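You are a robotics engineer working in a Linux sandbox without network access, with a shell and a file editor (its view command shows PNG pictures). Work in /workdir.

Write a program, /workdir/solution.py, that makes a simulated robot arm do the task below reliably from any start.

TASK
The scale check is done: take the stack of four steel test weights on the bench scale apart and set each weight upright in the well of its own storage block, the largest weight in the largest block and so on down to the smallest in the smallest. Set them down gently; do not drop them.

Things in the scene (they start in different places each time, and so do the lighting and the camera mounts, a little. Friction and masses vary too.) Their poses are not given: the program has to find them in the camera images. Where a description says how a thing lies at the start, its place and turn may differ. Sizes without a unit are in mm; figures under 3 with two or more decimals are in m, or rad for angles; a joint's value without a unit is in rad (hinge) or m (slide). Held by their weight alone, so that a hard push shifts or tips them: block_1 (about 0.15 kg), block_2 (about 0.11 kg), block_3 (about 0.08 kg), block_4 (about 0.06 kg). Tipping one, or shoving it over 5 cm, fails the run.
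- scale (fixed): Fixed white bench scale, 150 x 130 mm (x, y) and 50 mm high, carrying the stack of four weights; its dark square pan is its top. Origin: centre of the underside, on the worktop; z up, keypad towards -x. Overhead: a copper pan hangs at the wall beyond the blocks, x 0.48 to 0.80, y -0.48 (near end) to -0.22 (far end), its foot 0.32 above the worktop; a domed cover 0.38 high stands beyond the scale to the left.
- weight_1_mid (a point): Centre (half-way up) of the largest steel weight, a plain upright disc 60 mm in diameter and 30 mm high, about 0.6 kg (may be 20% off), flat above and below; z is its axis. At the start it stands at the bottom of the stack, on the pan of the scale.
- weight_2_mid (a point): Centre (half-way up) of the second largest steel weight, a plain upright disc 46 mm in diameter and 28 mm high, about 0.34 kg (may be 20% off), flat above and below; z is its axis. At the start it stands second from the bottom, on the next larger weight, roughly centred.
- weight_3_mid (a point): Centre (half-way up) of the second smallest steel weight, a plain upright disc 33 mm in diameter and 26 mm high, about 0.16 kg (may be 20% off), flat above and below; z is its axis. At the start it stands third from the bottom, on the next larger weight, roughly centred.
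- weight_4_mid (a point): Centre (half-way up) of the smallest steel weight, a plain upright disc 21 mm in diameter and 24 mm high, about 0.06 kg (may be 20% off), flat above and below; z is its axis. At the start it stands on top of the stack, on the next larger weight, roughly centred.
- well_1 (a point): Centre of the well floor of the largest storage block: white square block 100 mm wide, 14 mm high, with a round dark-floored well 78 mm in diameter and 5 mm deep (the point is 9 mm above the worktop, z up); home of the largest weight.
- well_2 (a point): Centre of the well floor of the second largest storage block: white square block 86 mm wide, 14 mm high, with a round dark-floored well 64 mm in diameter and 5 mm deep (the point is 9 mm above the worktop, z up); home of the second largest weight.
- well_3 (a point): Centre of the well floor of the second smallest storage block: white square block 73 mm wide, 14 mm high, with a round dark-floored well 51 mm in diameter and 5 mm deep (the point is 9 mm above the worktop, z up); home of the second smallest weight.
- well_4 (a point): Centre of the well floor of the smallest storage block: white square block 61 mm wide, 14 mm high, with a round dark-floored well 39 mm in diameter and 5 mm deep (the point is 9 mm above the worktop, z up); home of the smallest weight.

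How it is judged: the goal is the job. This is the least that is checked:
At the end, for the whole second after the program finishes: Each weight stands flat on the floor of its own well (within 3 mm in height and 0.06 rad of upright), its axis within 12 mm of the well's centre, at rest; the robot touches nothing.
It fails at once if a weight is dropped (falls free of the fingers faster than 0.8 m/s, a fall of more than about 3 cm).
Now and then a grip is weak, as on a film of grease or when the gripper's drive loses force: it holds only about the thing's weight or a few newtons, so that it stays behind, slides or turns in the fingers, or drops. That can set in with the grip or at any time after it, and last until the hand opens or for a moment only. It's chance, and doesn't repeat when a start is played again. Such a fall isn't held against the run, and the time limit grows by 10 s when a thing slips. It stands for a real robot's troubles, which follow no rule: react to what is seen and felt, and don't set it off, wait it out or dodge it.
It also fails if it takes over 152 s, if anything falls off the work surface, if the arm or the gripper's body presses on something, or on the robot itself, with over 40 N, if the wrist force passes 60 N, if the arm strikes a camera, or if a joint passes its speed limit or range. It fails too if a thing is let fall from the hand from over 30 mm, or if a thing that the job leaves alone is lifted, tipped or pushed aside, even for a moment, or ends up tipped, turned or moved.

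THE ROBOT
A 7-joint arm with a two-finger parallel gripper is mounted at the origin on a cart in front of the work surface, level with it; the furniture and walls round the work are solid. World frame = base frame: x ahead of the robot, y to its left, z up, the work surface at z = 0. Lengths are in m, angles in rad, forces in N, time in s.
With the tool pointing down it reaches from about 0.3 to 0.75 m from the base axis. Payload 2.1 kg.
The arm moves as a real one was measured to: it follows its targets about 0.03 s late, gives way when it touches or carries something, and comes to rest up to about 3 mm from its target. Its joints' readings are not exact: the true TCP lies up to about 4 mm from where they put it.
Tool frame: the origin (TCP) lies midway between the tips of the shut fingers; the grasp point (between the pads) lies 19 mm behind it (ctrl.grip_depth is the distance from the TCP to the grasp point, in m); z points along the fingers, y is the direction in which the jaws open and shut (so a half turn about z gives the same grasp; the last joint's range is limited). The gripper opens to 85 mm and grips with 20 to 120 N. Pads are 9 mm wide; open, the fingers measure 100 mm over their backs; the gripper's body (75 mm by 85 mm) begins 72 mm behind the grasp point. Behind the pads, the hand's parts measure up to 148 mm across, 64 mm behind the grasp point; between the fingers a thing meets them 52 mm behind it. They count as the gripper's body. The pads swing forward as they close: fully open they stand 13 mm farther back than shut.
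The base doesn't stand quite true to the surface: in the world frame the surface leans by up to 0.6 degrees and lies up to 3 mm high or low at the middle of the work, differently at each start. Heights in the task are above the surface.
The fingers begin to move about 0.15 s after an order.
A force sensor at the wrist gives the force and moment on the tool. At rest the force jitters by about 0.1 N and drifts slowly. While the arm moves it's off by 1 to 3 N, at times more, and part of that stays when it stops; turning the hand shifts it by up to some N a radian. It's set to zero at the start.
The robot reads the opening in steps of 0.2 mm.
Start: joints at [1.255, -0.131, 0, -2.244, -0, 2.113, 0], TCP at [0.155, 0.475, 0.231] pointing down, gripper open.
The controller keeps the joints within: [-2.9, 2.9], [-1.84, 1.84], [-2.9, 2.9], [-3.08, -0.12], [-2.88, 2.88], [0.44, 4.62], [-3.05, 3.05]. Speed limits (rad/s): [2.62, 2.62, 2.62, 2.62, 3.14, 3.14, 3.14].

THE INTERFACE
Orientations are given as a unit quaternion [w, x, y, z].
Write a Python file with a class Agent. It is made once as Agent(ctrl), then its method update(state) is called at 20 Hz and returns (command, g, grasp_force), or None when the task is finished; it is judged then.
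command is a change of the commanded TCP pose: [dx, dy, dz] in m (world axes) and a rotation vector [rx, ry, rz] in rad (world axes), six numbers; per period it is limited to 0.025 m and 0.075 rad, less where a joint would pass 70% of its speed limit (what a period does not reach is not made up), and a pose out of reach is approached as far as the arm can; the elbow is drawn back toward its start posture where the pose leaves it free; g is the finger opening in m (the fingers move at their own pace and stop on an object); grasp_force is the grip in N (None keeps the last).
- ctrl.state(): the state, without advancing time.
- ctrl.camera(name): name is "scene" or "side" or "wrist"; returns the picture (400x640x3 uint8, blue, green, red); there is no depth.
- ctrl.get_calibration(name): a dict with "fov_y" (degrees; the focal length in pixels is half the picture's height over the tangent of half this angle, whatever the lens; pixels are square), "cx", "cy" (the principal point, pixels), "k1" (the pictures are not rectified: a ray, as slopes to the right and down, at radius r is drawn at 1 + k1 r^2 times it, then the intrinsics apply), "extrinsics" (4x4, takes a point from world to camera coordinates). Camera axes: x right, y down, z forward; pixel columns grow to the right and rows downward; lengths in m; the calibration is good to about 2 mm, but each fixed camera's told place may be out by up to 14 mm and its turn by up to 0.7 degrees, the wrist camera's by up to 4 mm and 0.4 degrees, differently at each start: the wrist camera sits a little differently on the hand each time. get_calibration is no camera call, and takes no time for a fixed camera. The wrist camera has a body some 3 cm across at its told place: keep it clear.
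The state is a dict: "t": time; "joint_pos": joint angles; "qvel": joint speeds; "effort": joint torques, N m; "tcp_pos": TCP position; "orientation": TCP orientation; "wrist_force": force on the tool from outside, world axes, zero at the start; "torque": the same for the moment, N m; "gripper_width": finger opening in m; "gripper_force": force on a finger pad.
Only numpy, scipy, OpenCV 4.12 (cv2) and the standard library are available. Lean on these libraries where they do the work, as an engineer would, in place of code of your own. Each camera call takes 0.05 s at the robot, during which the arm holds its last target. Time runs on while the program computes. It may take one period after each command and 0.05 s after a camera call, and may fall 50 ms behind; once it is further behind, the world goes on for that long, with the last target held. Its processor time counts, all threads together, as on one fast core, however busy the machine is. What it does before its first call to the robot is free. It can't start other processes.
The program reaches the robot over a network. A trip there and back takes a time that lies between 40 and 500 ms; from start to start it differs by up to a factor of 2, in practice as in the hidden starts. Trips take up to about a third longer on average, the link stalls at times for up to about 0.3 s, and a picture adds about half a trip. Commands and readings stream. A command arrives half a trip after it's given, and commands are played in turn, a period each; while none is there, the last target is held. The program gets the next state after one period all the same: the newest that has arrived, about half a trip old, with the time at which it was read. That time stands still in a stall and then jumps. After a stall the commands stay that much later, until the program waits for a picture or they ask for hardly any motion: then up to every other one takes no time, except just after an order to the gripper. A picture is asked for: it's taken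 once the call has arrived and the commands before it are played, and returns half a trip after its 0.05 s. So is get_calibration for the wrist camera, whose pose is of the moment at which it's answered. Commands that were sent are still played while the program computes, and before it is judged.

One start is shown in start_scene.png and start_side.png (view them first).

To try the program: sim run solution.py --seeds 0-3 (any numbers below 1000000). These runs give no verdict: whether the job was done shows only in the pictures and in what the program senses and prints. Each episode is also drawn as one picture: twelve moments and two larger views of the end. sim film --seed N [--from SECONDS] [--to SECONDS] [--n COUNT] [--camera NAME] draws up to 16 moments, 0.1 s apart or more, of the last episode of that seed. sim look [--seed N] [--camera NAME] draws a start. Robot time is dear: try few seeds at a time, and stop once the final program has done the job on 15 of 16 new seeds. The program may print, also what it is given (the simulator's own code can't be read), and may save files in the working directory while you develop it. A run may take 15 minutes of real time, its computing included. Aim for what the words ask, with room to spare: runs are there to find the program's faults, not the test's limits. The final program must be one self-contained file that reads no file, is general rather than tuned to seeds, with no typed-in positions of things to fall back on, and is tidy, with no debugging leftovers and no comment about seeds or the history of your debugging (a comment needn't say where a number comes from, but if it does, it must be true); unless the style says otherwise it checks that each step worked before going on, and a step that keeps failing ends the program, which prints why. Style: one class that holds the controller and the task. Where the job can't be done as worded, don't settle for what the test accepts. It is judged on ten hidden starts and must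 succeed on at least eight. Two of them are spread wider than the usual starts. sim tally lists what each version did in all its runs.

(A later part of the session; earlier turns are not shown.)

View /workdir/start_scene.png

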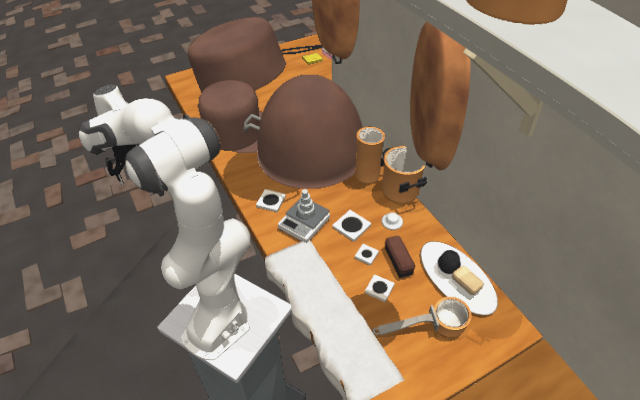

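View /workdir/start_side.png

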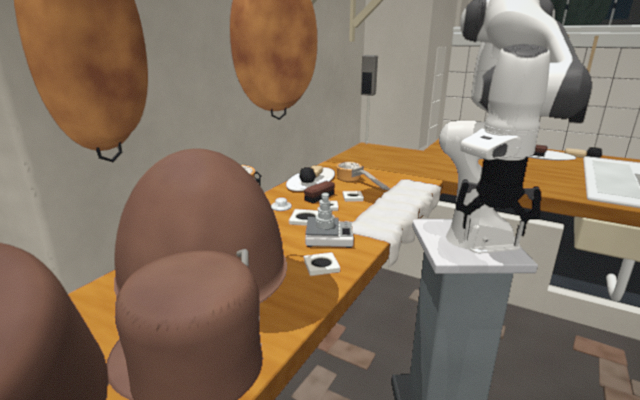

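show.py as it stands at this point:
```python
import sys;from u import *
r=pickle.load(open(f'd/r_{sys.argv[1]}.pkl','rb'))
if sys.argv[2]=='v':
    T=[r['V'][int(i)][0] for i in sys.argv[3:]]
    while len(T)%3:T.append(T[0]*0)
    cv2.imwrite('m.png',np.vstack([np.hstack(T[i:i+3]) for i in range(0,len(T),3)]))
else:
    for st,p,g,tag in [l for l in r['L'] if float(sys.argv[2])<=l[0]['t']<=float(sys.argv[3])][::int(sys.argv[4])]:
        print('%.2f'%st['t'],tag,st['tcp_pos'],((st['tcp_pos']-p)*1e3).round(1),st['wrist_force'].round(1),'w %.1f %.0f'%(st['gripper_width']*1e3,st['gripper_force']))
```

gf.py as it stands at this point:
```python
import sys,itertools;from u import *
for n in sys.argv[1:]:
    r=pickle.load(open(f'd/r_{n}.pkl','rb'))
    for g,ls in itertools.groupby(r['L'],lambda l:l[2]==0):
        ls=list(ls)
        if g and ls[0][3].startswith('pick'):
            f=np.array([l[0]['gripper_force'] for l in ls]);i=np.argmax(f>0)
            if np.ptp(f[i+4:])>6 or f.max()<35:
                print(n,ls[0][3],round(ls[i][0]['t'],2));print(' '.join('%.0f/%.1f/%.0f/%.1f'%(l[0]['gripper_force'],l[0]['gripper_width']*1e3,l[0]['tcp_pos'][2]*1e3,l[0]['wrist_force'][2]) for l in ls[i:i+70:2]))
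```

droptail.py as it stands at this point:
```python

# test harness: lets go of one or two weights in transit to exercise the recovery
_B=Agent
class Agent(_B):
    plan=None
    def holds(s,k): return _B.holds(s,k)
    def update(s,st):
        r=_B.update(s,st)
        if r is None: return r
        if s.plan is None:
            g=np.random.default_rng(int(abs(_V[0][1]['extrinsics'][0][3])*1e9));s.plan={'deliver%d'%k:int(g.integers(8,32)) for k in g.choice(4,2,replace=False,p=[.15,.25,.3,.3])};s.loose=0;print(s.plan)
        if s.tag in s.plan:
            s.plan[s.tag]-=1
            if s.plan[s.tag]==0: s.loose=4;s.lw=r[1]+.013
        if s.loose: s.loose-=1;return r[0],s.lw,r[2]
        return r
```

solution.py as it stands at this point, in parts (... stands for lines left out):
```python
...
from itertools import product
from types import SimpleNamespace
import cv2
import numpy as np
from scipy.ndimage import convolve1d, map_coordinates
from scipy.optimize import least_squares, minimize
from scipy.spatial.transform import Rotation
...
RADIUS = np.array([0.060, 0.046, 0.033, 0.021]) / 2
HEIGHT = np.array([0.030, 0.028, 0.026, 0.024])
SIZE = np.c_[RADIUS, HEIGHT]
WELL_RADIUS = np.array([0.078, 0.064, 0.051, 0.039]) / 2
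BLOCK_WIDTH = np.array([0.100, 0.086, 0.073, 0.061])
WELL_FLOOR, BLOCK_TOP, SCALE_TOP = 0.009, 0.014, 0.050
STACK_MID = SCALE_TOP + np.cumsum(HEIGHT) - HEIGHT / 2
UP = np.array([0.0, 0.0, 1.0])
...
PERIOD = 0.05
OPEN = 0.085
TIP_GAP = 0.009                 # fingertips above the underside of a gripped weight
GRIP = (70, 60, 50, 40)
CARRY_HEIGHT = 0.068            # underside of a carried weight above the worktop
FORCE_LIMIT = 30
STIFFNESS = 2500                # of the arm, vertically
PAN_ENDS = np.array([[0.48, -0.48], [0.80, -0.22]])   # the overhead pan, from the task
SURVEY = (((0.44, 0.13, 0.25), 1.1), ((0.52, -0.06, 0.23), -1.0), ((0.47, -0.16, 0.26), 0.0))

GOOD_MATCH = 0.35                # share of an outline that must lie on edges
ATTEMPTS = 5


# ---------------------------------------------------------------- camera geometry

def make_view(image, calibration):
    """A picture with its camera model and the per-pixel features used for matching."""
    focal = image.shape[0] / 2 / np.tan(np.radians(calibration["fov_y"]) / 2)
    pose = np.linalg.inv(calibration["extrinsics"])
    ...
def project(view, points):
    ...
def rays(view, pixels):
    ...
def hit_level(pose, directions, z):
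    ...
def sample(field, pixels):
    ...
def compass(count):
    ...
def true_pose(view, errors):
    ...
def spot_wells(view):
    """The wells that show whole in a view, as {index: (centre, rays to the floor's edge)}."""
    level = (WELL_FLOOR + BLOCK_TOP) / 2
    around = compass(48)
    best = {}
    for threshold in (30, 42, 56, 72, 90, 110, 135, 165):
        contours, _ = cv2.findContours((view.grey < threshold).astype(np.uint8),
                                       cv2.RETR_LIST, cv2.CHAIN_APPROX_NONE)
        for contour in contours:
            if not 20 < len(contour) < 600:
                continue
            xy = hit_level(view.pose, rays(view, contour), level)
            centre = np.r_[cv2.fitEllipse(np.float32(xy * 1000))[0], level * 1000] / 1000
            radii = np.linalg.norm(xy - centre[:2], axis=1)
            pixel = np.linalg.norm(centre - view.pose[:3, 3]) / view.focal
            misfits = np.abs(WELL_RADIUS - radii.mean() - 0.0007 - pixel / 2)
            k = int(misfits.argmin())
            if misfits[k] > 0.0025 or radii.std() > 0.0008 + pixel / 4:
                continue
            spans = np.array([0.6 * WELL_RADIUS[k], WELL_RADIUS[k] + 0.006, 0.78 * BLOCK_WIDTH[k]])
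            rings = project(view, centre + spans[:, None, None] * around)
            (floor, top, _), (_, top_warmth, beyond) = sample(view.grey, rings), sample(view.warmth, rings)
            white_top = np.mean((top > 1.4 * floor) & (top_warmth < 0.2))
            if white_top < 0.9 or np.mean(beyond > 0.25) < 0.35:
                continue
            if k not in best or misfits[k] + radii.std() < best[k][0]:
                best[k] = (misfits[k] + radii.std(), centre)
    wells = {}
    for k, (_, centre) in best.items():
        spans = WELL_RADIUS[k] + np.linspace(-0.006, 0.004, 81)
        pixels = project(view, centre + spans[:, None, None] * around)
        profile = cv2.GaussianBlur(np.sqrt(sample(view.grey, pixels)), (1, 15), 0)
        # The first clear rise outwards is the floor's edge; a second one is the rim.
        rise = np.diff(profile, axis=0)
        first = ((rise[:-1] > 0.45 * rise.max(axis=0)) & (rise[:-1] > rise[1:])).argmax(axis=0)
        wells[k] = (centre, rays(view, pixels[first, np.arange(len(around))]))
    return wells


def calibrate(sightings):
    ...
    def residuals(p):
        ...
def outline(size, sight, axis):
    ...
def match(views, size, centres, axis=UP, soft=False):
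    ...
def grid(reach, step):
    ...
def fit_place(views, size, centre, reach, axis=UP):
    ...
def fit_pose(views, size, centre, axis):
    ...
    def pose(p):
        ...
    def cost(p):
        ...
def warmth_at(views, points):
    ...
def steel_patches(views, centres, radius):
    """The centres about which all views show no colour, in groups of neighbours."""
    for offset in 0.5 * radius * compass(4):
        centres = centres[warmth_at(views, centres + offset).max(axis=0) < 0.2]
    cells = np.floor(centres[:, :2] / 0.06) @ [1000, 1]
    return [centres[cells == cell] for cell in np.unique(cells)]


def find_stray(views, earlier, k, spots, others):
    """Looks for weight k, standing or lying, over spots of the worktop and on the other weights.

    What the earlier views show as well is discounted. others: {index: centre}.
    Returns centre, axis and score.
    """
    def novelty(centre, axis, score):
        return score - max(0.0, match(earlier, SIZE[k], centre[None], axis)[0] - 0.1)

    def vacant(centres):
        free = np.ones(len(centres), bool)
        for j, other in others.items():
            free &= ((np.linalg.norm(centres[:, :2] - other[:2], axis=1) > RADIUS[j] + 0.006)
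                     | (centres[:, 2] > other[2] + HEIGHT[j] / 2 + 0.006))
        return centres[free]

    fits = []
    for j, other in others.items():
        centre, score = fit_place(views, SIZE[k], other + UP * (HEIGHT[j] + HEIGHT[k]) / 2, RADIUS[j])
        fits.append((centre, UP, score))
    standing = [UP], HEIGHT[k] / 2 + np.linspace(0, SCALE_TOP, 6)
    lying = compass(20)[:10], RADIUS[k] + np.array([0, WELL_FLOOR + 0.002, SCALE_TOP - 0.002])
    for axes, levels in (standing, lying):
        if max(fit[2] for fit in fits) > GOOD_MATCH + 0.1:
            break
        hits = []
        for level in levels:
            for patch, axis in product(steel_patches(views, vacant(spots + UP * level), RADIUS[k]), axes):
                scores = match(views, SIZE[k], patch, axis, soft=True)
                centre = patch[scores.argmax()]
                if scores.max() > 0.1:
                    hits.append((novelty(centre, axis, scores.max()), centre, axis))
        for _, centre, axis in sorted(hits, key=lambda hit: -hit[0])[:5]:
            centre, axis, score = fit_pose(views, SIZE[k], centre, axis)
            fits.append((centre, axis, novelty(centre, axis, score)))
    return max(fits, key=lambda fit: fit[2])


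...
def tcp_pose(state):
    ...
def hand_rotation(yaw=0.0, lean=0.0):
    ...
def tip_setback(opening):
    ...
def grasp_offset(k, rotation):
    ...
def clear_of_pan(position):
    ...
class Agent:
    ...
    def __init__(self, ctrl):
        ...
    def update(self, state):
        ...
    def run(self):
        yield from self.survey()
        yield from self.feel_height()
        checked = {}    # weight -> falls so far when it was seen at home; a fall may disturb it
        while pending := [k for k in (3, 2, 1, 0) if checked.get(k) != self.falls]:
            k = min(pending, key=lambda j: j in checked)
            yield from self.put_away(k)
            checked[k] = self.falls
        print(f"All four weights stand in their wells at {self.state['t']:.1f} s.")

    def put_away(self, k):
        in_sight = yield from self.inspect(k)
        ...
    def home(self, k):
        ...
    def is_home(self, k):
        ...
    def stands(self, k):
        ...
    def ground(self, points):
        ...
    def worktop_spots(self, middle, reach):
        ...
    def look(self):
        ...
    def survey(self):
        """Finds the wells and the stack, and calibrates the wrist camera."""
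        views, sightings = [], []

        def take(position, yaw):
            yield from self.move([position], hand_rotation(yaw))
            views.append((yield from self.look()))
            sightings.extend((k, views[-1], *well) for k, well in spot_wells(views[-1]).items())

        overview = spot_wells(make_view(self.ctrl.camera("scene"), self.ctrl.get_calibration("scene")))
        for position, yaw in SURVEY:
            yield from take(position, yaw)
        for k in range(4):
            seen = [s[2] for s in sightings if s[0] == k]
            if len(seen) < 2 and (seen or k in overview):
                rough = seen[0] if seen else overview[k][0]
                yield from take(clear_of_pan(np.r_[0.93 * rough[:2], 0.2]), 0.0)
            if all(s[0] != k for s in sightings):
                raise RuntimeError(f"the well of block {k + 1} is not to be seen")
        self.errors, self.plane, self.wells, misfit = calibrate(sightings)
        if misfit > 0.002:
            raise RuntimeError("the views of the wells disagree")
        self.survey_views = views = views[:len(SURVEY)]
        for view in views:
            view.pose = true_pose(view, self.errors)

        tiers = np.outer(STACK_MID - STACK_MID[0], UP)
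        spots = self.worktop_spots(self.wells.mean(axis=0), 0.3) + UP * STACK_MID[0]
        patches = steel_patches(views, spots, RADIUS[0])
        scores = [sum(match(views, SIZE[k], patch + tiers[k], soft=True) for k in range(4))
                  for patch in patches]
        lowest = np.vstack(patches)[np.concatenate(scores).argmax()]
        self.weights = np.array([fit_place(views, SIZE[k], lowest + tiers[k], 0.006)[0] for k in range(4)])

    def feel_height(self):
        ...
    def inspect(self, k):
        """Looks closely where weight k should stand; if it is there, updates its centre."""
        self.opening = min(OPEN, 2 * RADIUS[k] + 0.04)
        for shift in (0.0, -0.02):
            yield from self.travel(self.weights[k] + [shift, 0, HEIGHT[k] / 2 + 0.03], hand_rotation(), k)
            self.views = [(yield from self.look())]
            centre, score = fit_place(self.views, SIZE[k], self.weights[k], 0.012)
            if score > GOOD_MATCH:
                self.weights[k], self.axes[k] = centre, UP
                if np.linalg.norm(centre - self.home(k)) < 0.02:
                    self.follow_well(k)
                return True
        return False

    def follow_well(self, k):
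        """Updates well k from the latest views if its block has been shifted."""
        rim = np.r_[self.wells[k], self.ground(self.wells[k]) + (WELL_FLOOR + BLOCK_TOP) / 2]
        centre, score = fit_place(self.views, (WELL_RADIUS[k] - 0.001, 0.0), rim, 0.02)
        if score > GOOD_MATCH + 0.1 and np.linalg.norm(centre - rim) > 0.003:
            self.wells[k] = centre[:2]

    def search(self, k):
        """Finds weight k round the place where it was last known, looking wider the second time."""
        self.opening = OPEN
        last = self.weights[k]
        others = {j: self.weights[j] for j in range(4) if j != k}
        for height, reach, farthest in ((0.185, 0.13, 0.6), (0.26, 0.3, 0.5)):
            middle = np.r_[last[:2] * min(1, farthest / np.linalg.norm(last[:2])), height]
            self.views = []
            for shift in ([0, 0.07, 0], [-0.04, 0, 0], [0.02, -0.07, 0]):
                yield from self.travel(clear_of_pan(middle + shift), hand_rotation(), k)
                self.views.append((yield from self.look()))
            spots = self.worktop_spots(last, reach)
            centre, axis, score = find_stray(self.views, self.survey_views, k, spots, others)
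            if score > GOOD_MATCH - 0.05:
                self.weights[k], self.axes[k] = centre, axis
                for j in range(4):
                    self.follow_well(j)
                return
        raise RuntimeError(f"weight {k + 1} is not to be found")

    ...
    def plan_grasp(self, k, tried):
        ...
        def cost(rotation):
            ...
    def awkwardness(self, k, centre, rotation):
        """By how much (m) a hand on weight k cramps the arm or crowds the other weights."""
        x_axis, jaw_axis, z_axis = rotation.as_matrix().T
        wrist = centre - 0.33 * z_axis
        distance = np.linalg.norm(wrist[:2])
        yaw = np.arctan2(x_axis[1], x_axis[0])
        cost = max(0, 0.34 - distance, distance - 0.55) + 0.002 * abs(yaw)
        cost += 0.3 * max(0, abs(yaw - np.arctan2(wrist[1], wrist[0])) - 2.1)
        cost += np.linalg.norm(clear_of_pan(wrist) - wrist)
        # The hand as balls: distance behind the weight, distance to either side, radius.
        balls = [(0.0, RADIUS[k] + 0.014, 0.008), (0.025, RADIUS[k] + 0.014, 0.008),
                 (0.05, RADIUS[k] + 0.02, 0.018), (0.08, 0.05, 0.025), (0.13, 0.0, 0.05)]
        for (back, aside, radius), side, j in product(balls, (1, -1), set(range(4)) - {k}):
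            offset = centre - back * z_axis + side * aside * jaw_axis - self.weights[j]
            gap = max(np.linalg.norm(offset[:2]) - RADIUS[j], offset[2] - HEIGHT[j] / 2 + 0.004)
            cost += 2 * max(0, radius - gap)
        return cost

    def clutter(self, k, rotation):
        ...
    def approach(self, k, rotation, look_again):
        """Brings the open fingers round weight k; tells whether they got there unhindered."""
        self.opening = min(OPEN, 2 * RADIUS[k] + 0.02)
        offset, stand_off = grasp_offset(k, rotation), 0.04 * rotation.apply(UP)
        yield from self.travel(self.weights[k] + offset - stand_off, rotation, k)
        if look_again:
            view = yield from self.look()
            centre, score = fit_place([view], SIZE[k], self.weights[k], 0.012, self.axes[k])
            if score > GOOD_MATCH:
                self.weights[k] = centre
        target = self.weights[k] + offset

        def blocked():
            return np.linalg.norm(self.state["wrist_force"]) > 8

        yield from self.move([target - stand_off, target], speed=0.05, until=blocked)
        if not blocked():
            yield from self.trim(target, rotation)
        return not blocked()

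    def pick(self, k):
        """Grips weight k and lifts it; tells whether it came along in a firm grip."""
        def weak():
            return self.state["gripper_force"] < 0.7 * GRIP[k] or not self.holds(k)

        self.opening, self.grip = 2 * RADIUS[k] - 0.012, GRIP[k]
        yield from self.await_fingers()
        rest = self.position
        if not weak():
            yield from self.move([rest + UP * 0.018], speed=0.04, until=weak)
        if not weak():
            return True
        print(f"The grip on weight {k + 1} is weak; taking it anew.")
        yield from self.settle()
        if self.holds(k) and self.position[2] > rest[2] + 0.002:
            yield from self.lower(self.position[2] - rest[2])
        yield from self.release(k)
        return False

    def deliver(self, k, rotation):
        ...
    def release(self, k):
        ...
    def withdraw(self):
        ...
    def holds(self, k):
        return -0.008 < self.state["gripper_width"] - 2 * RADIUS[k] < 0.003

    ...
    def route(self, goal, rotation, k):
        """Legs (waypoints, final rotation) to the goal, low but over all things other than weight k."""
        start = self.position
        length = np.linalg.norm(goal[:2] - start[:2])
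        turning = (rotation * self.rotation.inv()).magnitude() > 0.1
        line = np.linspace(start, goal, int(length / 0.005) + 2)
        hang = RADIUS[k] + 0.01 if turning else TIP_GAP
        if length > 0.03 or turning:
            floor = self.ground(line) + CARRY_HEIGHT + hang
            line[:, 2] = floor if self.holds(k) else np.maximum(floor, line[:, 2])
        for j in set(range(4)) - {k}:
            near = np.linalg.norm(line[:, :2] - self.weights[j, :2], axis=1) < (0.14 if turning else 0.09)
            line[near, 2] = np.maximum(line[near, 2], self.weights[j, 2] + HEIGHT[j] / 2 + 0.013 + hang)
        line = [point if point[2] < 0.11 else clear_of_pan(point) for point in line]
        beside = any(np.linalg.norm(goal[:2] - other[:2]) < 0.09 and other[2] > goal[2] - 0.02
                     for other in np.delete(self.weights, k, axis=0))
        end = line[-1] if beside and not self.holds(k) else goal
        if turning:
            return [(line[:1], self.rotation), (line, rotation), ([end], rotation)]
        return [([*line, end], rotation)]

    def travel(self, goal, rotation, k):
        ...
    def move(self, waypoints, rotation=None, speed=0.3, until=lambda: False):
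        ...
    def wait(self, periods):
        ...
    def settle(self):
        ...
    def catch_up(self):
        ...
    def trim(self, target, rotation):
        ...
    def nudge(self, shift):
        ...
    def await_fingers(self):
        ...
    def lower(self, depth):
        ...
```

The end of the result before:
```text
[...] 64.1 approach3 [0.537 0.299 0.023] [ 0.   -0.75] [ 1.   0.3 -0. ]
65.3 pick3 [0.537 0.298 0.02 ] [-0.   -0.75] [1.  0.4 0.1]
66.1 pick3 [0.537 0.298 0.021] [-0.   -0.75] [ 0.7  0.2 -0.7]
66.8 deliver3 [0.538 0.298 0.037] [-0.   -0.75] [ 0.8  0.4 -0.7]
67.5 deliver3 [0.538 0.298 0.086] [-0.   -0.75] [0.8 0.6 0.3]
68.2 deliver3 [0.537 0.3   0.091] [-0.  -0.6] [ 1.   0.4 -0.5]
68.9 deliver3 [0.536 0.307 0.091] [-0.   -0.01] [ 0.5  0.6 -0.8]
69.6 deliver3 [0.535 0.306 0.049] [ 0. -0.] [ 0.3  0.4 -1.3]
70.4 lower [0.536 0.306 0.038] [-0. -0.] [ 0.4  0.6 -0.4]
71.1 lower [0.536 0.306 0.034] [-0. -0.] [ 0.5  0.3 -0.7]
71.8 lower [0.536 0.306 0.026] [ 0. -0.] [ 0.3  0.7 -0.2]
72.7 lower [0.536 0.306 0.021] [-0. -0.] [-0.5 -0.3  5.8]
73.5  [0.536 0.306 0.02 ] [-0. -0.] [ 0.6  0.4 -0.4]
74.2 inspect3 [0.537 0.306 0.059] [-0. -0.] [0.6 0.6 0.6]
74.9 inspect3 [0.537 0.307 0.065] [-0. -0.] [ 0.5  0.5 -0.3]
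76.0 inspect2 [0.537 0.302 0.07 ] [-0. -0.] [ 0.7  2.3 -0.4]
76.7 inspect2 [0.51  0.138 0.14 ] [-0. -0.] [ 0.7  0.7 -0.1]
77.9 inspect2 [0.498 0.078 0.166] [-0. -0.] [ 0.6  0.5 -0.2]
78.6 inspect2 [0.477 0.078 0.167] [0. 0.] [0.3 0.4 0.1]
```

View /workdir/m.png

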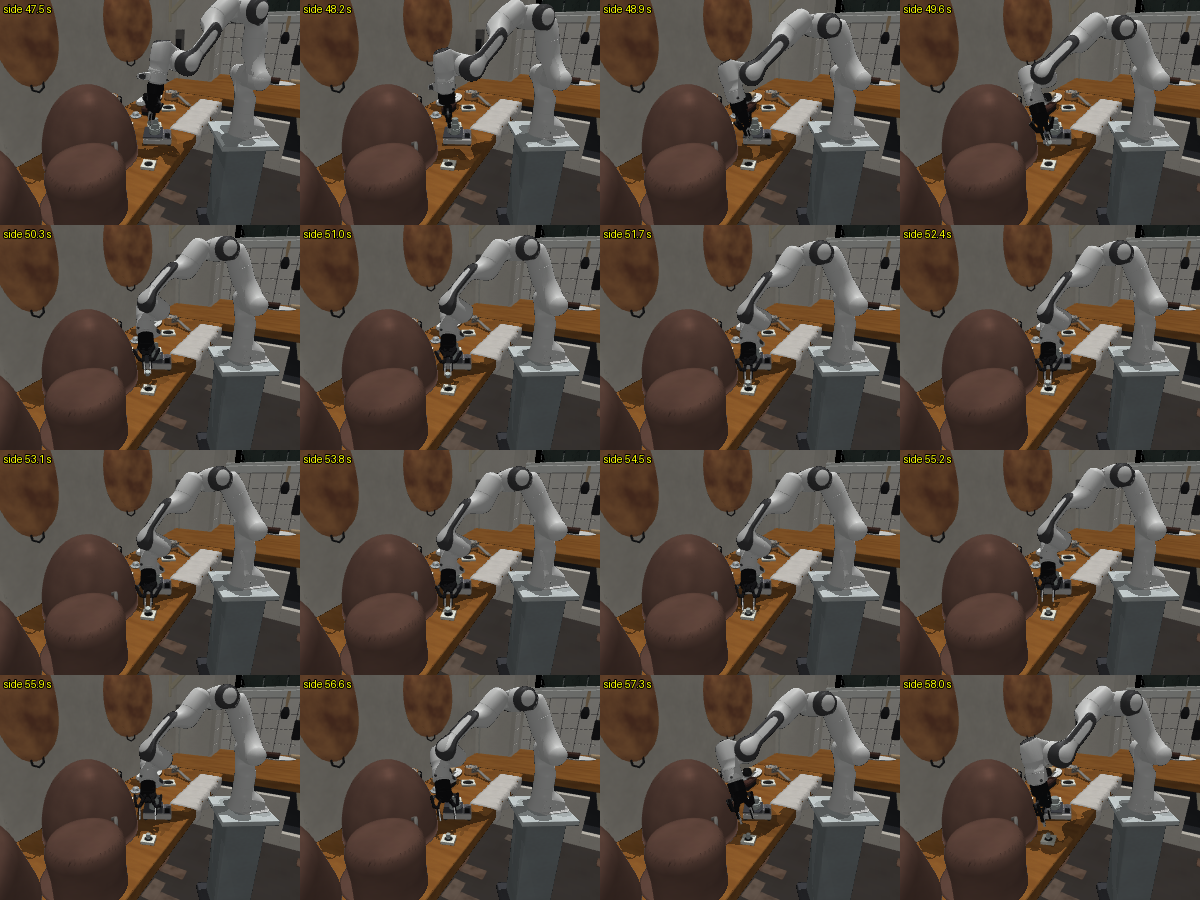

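```bash
cd /workdir; python3 - <<'E'
s=open('solution.py').read()
def rep(a,b):
    global s
    assert s.count(a)==1,(a,s.count(a)); s=s.replace(a,b)
a=s.index("        line = np.linspace(start, goal"); b=s.index("        beside = any(")
s=s[:a]+'''        if length < 0.03 and not turning:
            return [([goal], rotation)]
        line = np.linspace(start, goal, int(length / 0.005) + 2)
        hang = RADIUS[k] + 0.01 if turning else TIP_GAP
        floor = self.ground(line) + CARRY_HEIGHT + hang
        line[:, 2] = floor if self.holds(k) else np.maximum(floor, line[:, 2])
        # An open or turning hand is wider, and a fast one rounds the corners more.
        berth, headroom = (0.09, 0.013) if self.holds(k) and not turning else (0.16, 0.02)
        for j in set(range(4)) - {k}:
            near = np.linalg.norm(line[:, :2] - self.weights[j, :2], axis=1) < berth
            line[near, 2] = np.maximum(line[near, 2], self.weights[j, 2] + HEIGHT[j] / 2 + headroom + hang)
        line = [point if point[2] < 0.11 else clear_of_pan(point) for point in line]
'''+s[b:]
rep('''        return -0.008 < self.state["gripper_width"] - 2 * RADIUS[k] < 0.003''','''        return self.opening < 2 * RADIUS[k] and -0.008 < self.state["gripper_width"] - 2 * RADIUS[k] < 0.003''')
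rep("distance - 0.55)","distance - (0.55 if z_axis[2] < -0.99 else 0.48))")
rep("> GOOD_MATCH + 0.1:\n            break","> CERTAIN_MATCH:\n            break")
rep("GOOD_MATCH = 0.35                # share of an outline that must lie on edges\n","# Scores for an outline, roughly the share of it that lies on edges.\nGOOD_MATCH, CLEAR_MATCH, CERTAIN_MATCH = 0.35, 0.45, 0.65\n")
rep("score > GOOD_MATCH + 0.1 and","score > CLEAR_MATCH and")
rep("score > GOOD_MATCH - 0.05","score > GOOD_MATCH")
rep('''            if score > GOOD_MATCH:
                self.weights[k], self.axes[k] = centre, UP
                if np.linalg.norm(centre - self.home(k)) < 0.02:
''','''            at_well = np.linalg.norm(centre - self.home(k)) < 0.02
            if score > (CLEAR_MATCH if at_well else GOOD_MATCH):    # a bare well matches in part
                self.weights[k], self.axes[k] = centre, UP
                if at_well:
''')
rep('''        if not blocked():
            yield from self.trim(target, rotation)
        return not blocked()
''','''        if not blocked():
            yield from self.trim(target, rotation)
        if blocked():
            yield from self.settle()
            yield from self.nudge(self.state["tcp_pos"] - self.position)
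        return np.linalg.norm(self.state["tcp_pos"] - target) < 0.01
''')
rep("tells whether they got there unhindered","tells whether they got far enough")
rep('''            checked[k] = self.falls
''','''            checked[k] = self.falls
            if len(checked) == 4 and self.state["t"] > LAST_CHECK:
                print("Each weight was seen in its well; there is no time left to look again.")
                return
''')
rep("ATTEMPTS = 5\n","ATTEMPTS = 5\nLAST_CHECK = 145                # latest time for a second look at a weight that was put away\n")
open('solution.py','w').write(s)
E
cat > clr.py <<'E'
import sys,pickle
from solution import *
for n in sys.argv[1:]:
    r=pickle.load(open(f'd/r_{n}.pkl','rb'));L=r['L'];S=[l for l in L if l[3]=='pick3'][0][0]['tcp_pos'];g=S[:2]@r['plane'][:2]+r['plane'][2];best={}
    for st,_,_,tag in L:
        if tag[:-1] not in('inspect','deliver'): continue
        k=int(tag[-1]);p,R=tcp_pose(st);w=st['gripper_width'];sb=tip_setback(max(w,0))
        P=[[x,s*y,-z] for s in(1,-1) for y,z,hx in[(w/2,sb,.0045),(w/2+.0075,sb,.0045),(w/2+.008,sb+.03,.006),(w/2+.024,sb+.04,.013),(.06+w/6,.083,.02)] for x in(hx,-hx)]
        if tag[0]=='d': P+=list(compass(12)*RADIUS[k]+[0,0,TIP_GAP-tip_setback(2*RADIUS[k])])
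        P=p+R.apply(P)
        for j in range(k):
            d=np.maximum(np.linalg.norm(P[:,:2]-S[:2],axis=1)-RADIUS[j],P[:,2]-g-STACK_MID[j]-HEIGHT[j]/2).min()
            best[tag]=min(best.get(tag,99),round(float(d)*1e3))
    print(n,best)
E
python3 clr.py ee983793 eecb33be; cat solution.py devtail.py > dev.py; sim run dev.py --seeds 20-25 > o.txt; grep -v "cal \|insp . True\|pick . True\|lower\|drawn\|printed" o.txt; python3 clr.py $(awk '/log /{print $2}' o.txt); grep -o "insp . True.*" o.txt | awk '{print $(NF-2)}' | sort | head -5
```

```text
ee983793 {'inspect3': 32, 'deliver3': 15, 'inspect2': 43, 'deliver2': 16, 'inspect1': 35, 'deliver1': 17}
eecb33be {'inspect3': 34, 'deliver3': 15, 'inspect2': 41, 'deliver2': 16, 'inspect1': 34, 'deliver1': 17}
seed 20: ran (75.1 s, 0.68 s of it while the program computed)
  peaks (forces smoothed over 0.04 s; joint_speed as a share of its limit): {'wrist_N': 9.44, 'joint_speed': 0.42}
    10.8 survey [ 0.4642 -0.0023  0.0676] None
    All four weights stand in their wells at 73.7 s.
    log edef7e39
seed 21: ran (87.17 s, 0.77 s of it while the program computed)
  peaks (forces smoothed over 0.04 s; joint_speed as a share of its limit): {'wrist_N': 10.24, 'joint_speed': 0.42}
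    12.7 survey [0.4509 0.058  0.0675] None
    The grip on weight 3 is weak; taking it anew.
    39.9 pick 2 False w 0.0523 gf 0 [-0.1 -0.5  0.2]
    All four weights stand in their wells at 85.7 s.
    log eebbf2bd
seed 22: ran (80.74 s, 0.72 s of it while the program computed)
  peaks (forces smoothed over 0.04 s; joint_speed as a share of its limit): {'wrist_N': 10.24, 'joint_speed': 0.42}
    13.9 survey [0.4707 0.011  0.064 ] None
    All four weights stand in their wells at 79.3 s.
    log ef31f9c0
seed 23: ran (86.86 s, 0.69 s of it while the program computed)
  peaks (forces smoothed over 0.04 s; joint_speed as a share of its limit): {'wrist_N': 9.4, 'joint_speed': 0.44}
    12.7 survey [0.4939 0.0965 0.0694] None
    The grip on weight 3 is weak; taking it anew.
    40.0 pick 2 False w 0.0530 gf 0 [-0.5 -1.5  0.1]
    All four weights stand in their wells at 85.4 s.
    log ee926dac
seed 24: ran (77.61 s, 0.92 s of it while the program computed)
  peaks (forces smoothed over 0.04 s; joint_speed as a share of its limit): {'wrist_N': 9.67, 'joint_speed': 0.44}
    11.0 survey [0.4691 0.0067 0.065 ] None
    well moved 2 [3.3 0.3]
    well moved 0 [3.  0.3]
    All four weights stand in their wells at 76.2 s.
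    log eede62fb
seed 25: ran (75.64 s, 0.76 s of it while the program computed)
  peaks (forces smoothed over 0.04 s; joint_speed as a share of its limit): {'wrist_N': 10.48, 'joint_speed': 0.42}
    10.5 survey [ 0.4513 -0.0183  0.0654] None
    All four weights stand in their wells at 74.2 s.
    log ee4994cb
6 run
edef7e39 {'inspect3': 34, 'deliver3': 14, 'inspect2': 40, 'deliver2': 14, 'inspect1': 43, 'deliver1': 14}
eebbf2bd {'inspect3': 33, 'deliver3': 14, 'inspect2': 41, 'deliver2': 13, 'inspect1': 50, 'deliver1': 13}
ef31f9c0 {'inspect3': 33, 'deliver3': 13, 'inspect2': 39, 'deliver2': 14, 'inspect1': 44, 'deliver1': 13}
ee926dac {'inspect3': 33, 'deliver3': 13, 'inspect2': 34, 'deliver2': 13, 'inspect1': 50, 'deliver1': 13}
eede62fb {'inspect3': 32, 'deliver3': 13, 'inspect2': 39, 'deliver2': 14, 'inspect1': 43, 'deliver1': 14}
ee4994cb {'inspect3': 34, 'deliver3': 14, 'inspect2': 40, 'deliver2': 14, 'inspect1': 47, 'deliver1': 13}
0.47
0.50
0.52
0.52
0.53
```

```bash
cd /workdir; cat > t4.py <<'E'
from solution import *
import pickle,glob
np.set_printoptions(precision=2,suppress=True,linewidth=200)
R,k=pickle.load(open('d/reg.pkl','rb'));A=[]
for s in R:
    v=make_view(R[s],k)
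    for j,(c,_) in spot_wells(v).items(): A.append([np.median(warmth_at([v],c+r*compass(24))) for r in (WELL_RADIUS[j]+.006,.85*BLOCK_WIDTH[j])])
print('block/wood warmth',np.percentile(A,[0,50,100],axis=0).T)
B={0:[],1:[]};W=[]
for f in glob.glob('d/r_*'):
    r=pickle.load(open(f,'rb'));g=lambda p:p@r['plane'][:2]+r['plane'][2]
    for i,c,t,p in r['V']:
        if t is None or t[2]>.08: continue
        j=np.linalg.norm(r['wells']-t[:2],axis=1).argmin();w=r['wells'][j]
        if np.linalg.norm(w-t[:2])>.005 or 'eede62fb' in f: continue
        v=make_view(i,c);v.pose=p;W.append(warmth_at([v],r['weights'][j][None])[0,0])
        for m,(z,dr) in enumerate([(.0115,-.001),(.014,0)]):
            q,sc=fit_place([v],(WELL_RADIUS[j]+dr,0.),np.r_[w,g(w)+z],.02);B[m].append([*(q[:2]-w)*1e3,sc])
for m in B: print(np.percentile(B[m],[0,10,50,90,100],axis=0).T)
print('steel',np.percentile(W,[0,50,95,100]))
E
python3 t4.py
```

```text
block/wood warmth [[-0.    0.01  0.07]
 [ 0.29  0.48  0.54]]
[[-0.7  -0.3   1.    2.   11.  ]
 [-1.6  -0.7   0.    0.91  1.7 ]
 [ 0.3   0.55  0.63  0.71  0.77]]
[[-0.3   0.3   1.65  2.7  10.2 ]
 [-2.3  -0.7   0.    1.21  3.3 ]
 [ 0.28  0.56  0.63  0.69  0.73]]
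steel [-0.02  0.    0.03  0.03]
```

```bash
cd /workdir; python3 - <<'E'
s=open('solution.py').read()
def rep(a,b):
    global s
    assert s.count(a)==1,(a,s.count(a)); s=s.replace(a,b)
rep("top_warmth < 0.2","top_warmth < COLOURLESS");rep("beyond > 0.25","beyond > COLOURLESS");rep("max(axis=0) < 0.2]","max(axis=0) < COLOURLESS]")
rep("ATTEMPTS = 5\n","COLOURLESS = 0.18               # red-over-blue colouring: steel and white are below, wood above\n\nATTEMPTS = 5\n")
rep('''        rim = np.r_[self.wells[k], self.ground(self.wells[k]) + (WELL_FLOOR + BLOCK_TOP) / 2]
        centre, score = fit_place(self.views, (WELL_RADIUS[k] - 0.001, 0.0), rim, 0.02)
        if score > CLEAR_MATCH and np.linalg.norm(centre - rim) > 0.003:''','''        floor = np.r_[self.wells[k], self.ground(self.wells[k]) + WELL_FLOOR]
        centre, score = fit_place(self.views, (WELL_RADIUS[k] - 0.001, 0.0), floor, 0.025)
        if score > CLEAR_MATCH and np.linalg.norm(centre - floor) > 0.0035:''')
rep('''        return self.opening < 2 * RADIUS[k] and -0.008 < self.state["gripper_width"] - 2 * RADIUS[k] < 0.003''','''        """Whether the fingers, told to close on weight k, are kept apart."""
        return self.opening < 2 * RADIUS[k] and self.state["gripper_width"] > self.opening + 0.002''')
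rep('''            return self.state["gripper_force"] < 0.7 * GRIP[k] or not self.holds(k)''','''            across = -0.007 < self.state["gripper_width"] - 2 * RADIUS[k] < 0.001    # the pads give
            return self.state["gripper_force"] < 0.7 * GRIP[k] or not across''')
rep('''        if self.holds(k) and self.position[2] > rest[2] + 0.002:
            yield from self.lower(self.position[2] - rest[2])
''','''        if self.holds(k) and self.position[2] > rest[2] + 0.002:
            yield from self.lower(self.position[2] - rest[2] + 0.001)
''')
rep('''        scores = [sum(match(views, SIZE[k], patch + tiers[k]''','''        if not patches:
            raise RuntimeError("there is no steel to be seen")
        scores = [sum(match(views, SIZE[k], patch + tiers[k]''')
open('solution.py','w').write(s)
E
sed -i 's/g.choice(4,2,/g.choice(4,1,/' droptail.py; cat solution.py devtail.py droptail.py > drop.py; sim run drop.py --seeds 26-30 > o.txt; grep -v "cal \|insp . True\|pick . True\|lower\|printed" o.txt
```

```text
seed 26: ran (119.77 s, 3.58 s of it while the program computed)
  peaks (forces smoothed over 0.04 s; joint_speed as a share of its limit): {'wrist_N': 18.82, 'joint_speed': 0.74}
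    {'deliver3': 11}
    10.7 survey [0.484  0.0037 0.0626] None
    Weight 4 slipped out of the fingers.
    stray 3 (array([0.5771, 0.1524, 0.011 ]), array([0.9959, 0.0894, 0.0112]), np.float64(0.6605274723075641)) view 9
    well moved 1 [ 4.  -4.6]
    29.7 search [0.5771 0.1524 0.011 ] None
    38.4 approach True [ 3.1416 -0.7     0.0896] [-0.36  0.5   0.56 -2.27 -2.44  2.79  2.34] [ 0.2 -0.2  0.1]
    The grip on weight 4 is weak; taking it anew.
    40.1 pick 3 False w 0.0410 gf 0 [ 0.1 -0.5 -0.1]
    stray 3 (array([0.5733, 0.1529, 0.0101]), array([0.9967, 0.0806, 0.0101]), np.float64(0.6262091791769034)) view 13
    49.1 search [0.5733 0.1529 0.0101] None
    57.6 approach True [ 3.1416 -0.7     0.0807] [-0.34  0.49  0.54 -2.27 -2.44  2.78  2.36] [ 0.1 -0.  -0.2]
    well moved 1 [-1.7  4.4]
    All four weights stand in their wells at 118.4 s.
    log f0103f29
seed 27: stopped at 62.89 s: the arm or the gripper's body pressed on something with over 40 N (arm wrist2 on pan_2_c10) (62.89 s, 10.02 s of it while the program computed)
  peaks (forces smoothed over 0.04 s; joint_speed as a share of its limit): {'wrist_N': 5.13, 'joint_speed': 0.42}
    {'deliver2': 12}
    12.9 survey [0.496  0.005  0.0665] None
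    Weight 3 slipped out of the fingers.
    stray 2 (array([ 0.4175, -0.0236,  0.0277]), array([ 0.9966, -0.08  ,  0.0209]), np.float64(0.24373533627581284)) view 12
    stray 2 (array([ 0.7011, -0.2115,  0.0252]), array([0.7601, 0.6489, 0.034 ]), np.float64(0.3893917309434987)) view 15
    52.7 search [ 0.7011 -0.2115  0.0252] None
seed 28: ran (99.03 s, 1.49 s of it while the program computed)
  peaks (forces smoothed over 0.04 s; joint_speed as a share of its limit): {'wrist_N': 10.04, 'joint_speed': 0.42}
    {'deliver2': 10}
    13.6 survey [0.4871 0.0403 0.0664] None
    Weight 3 slipped out of the fingers.
    stray 2 (array([ 0.4638, -0.0662,  0.0184]), array([-0.0072,  0.0021,  1.    ]), np.float64(0.7754026291020083)) view 12
    well moved 1 [ 4.  -0.6]
    46.8 search [ 0.4638 -0.0662  0.0184] None
    53.5 approach True [3.1416 0.     1.25  ] [-0.12  0.2  -0.02 -2.5   0.01  2.7  -1.39] [-0.  -0.4  0.3]
    All four weights stand in their wells at 97.6 s.
    log f0148cd4
seed 29: ran (98.02 s, 2.96 s of it while the program computed)
  peaks (forces smoothed over 0.04 s; joint_speed as a share of its limit): {'wrist_N': 10.87, 'joint_speed': 0.44}
    {'deliver3': 8}
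    10.9 survey [ 0.4474 -0.0027  0.0679] None
    Weight 4 slipped out of the fingers.
    stray 3 (array([0.4643, 0.0341, 0.0637]), array([-0.0314,  0.0141,  0.9994]), np.float64(0.5945476833323069)) view 9
    well moved 1 [ 3.3 -1.3]
    31.2 search [0.4643 0.0341 0.0637] None
    40.0 approach True [3.1416 0.     0.75  ] [ 0.09  0.07 -0.02 -2.51 -0.    2.58 -0.67] [ 0.2 -0.5  0.5]
    All four weights stand in their wells at 96.6 s.
    log ed553638
seed 30: ran (96.72 s, 2.49 s of it while the program computed)
  peaks (forces smoothed over 0.04 s; joint_speed as a share of its limit): {'wrist_N': 9.97, 'joint_speed': 0.73}
    {'deliver3': 30}
    9.5 survey [0.471  0.0178 0.0625] None
    Weight 4 slipped out of the fingers.
    stray 3 (array([ 0.4476, -0.2077,  0.0215]), array([0.6487, 0.761 , 0.0049]), np.float64(0.5529144204582828)) view 9
    well moved 1 [3.6 1. ]
    28.6 search [ 0.4476 -0.2077  0.0215] None
    37.8 approach True [ 3.1416  0.7    -2.2767] [-0.85  0.33  0.13 -2.37  1.05  2.36  0.66] [ 0.5 -0.5  0.1]
    All four weights stand in their wells at 95.3 s.
    log ed23442e
seed 26 drawn, picture: /workdir/pics/film_28_26.png
seed 27 drawn, picture: /workdir/pics/film_28_27.png
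seed 28 drawn, picture: /workdir/pics/film_28_28.png
seed 29 drawn, picture: /workdir/pics/film_28_29.png
seed 30 drawn, picture: /workdir/pics/film_28_30.png
5 run
```

```bash
cd /workdir; n=$(python3 -c "
import glob,pickle
for f in glob.glob('d/r_*'):
    r=pickle.load(open(f,'rb'))
    if r['weights'][2][0]>.69: print(f[4:12])"); echo $n; python3 show.py $n v 10 11 12 13 14 15
```

View /workdir/m.png

```text
Traceback (most recent call last):
  File "/workdir/show.py", line 2, in <module>
    r=pickle.load(open(f'd/r_{sys.argv[1]}.pkl','rb'))
                  ~~~~^^^^^^^^^^^^^^^^^^^^^^^^^^^^^^^
FileNotFoundError: [Errno 2] No such file or directory: 'd/r_v.pkl'
```

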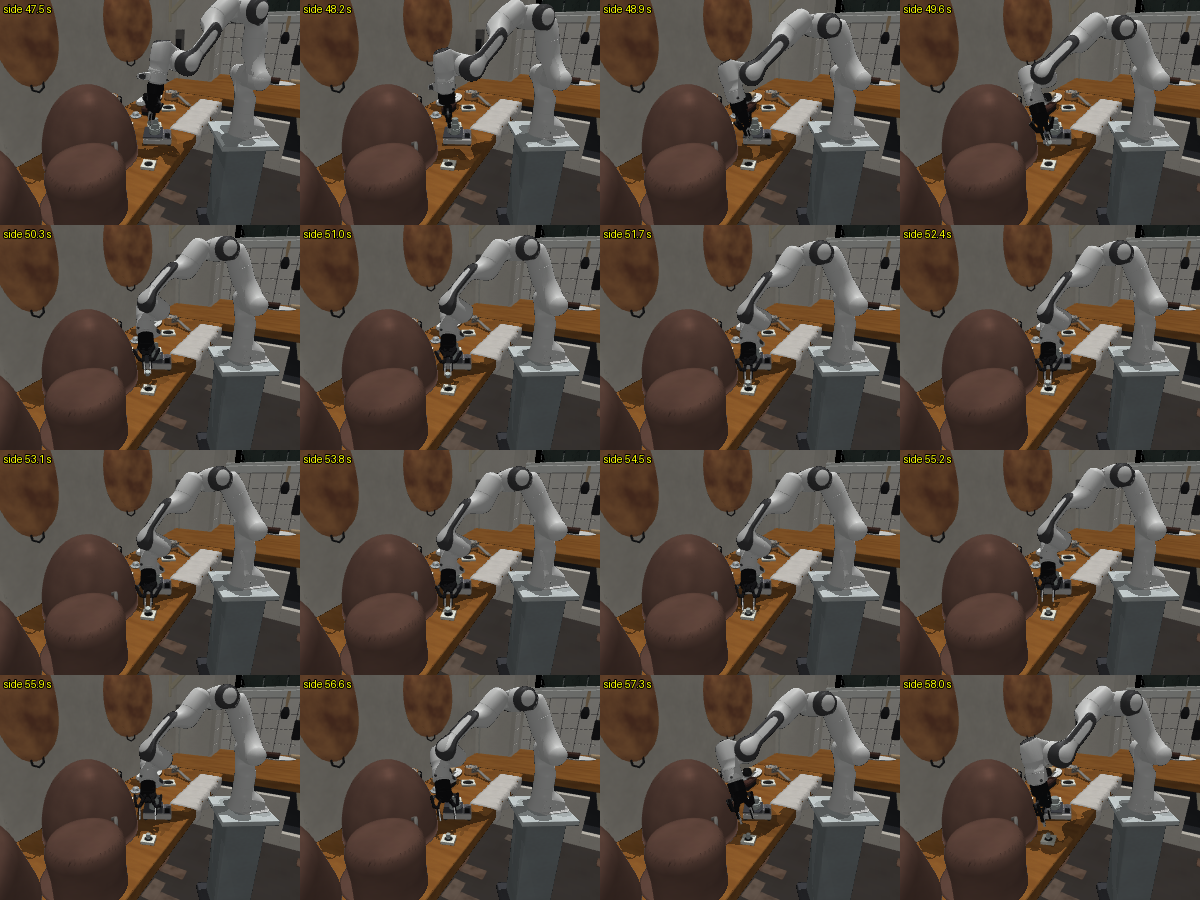

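```bash
cd /workdir; p=$(sim film --seed 27 --from 36 --to 62.8 --n 16 --camera wrist | cut -d' ' -f2); cp $p m.png
```

View /workdir/m.png

View /workdir/pics/film_28_27.png

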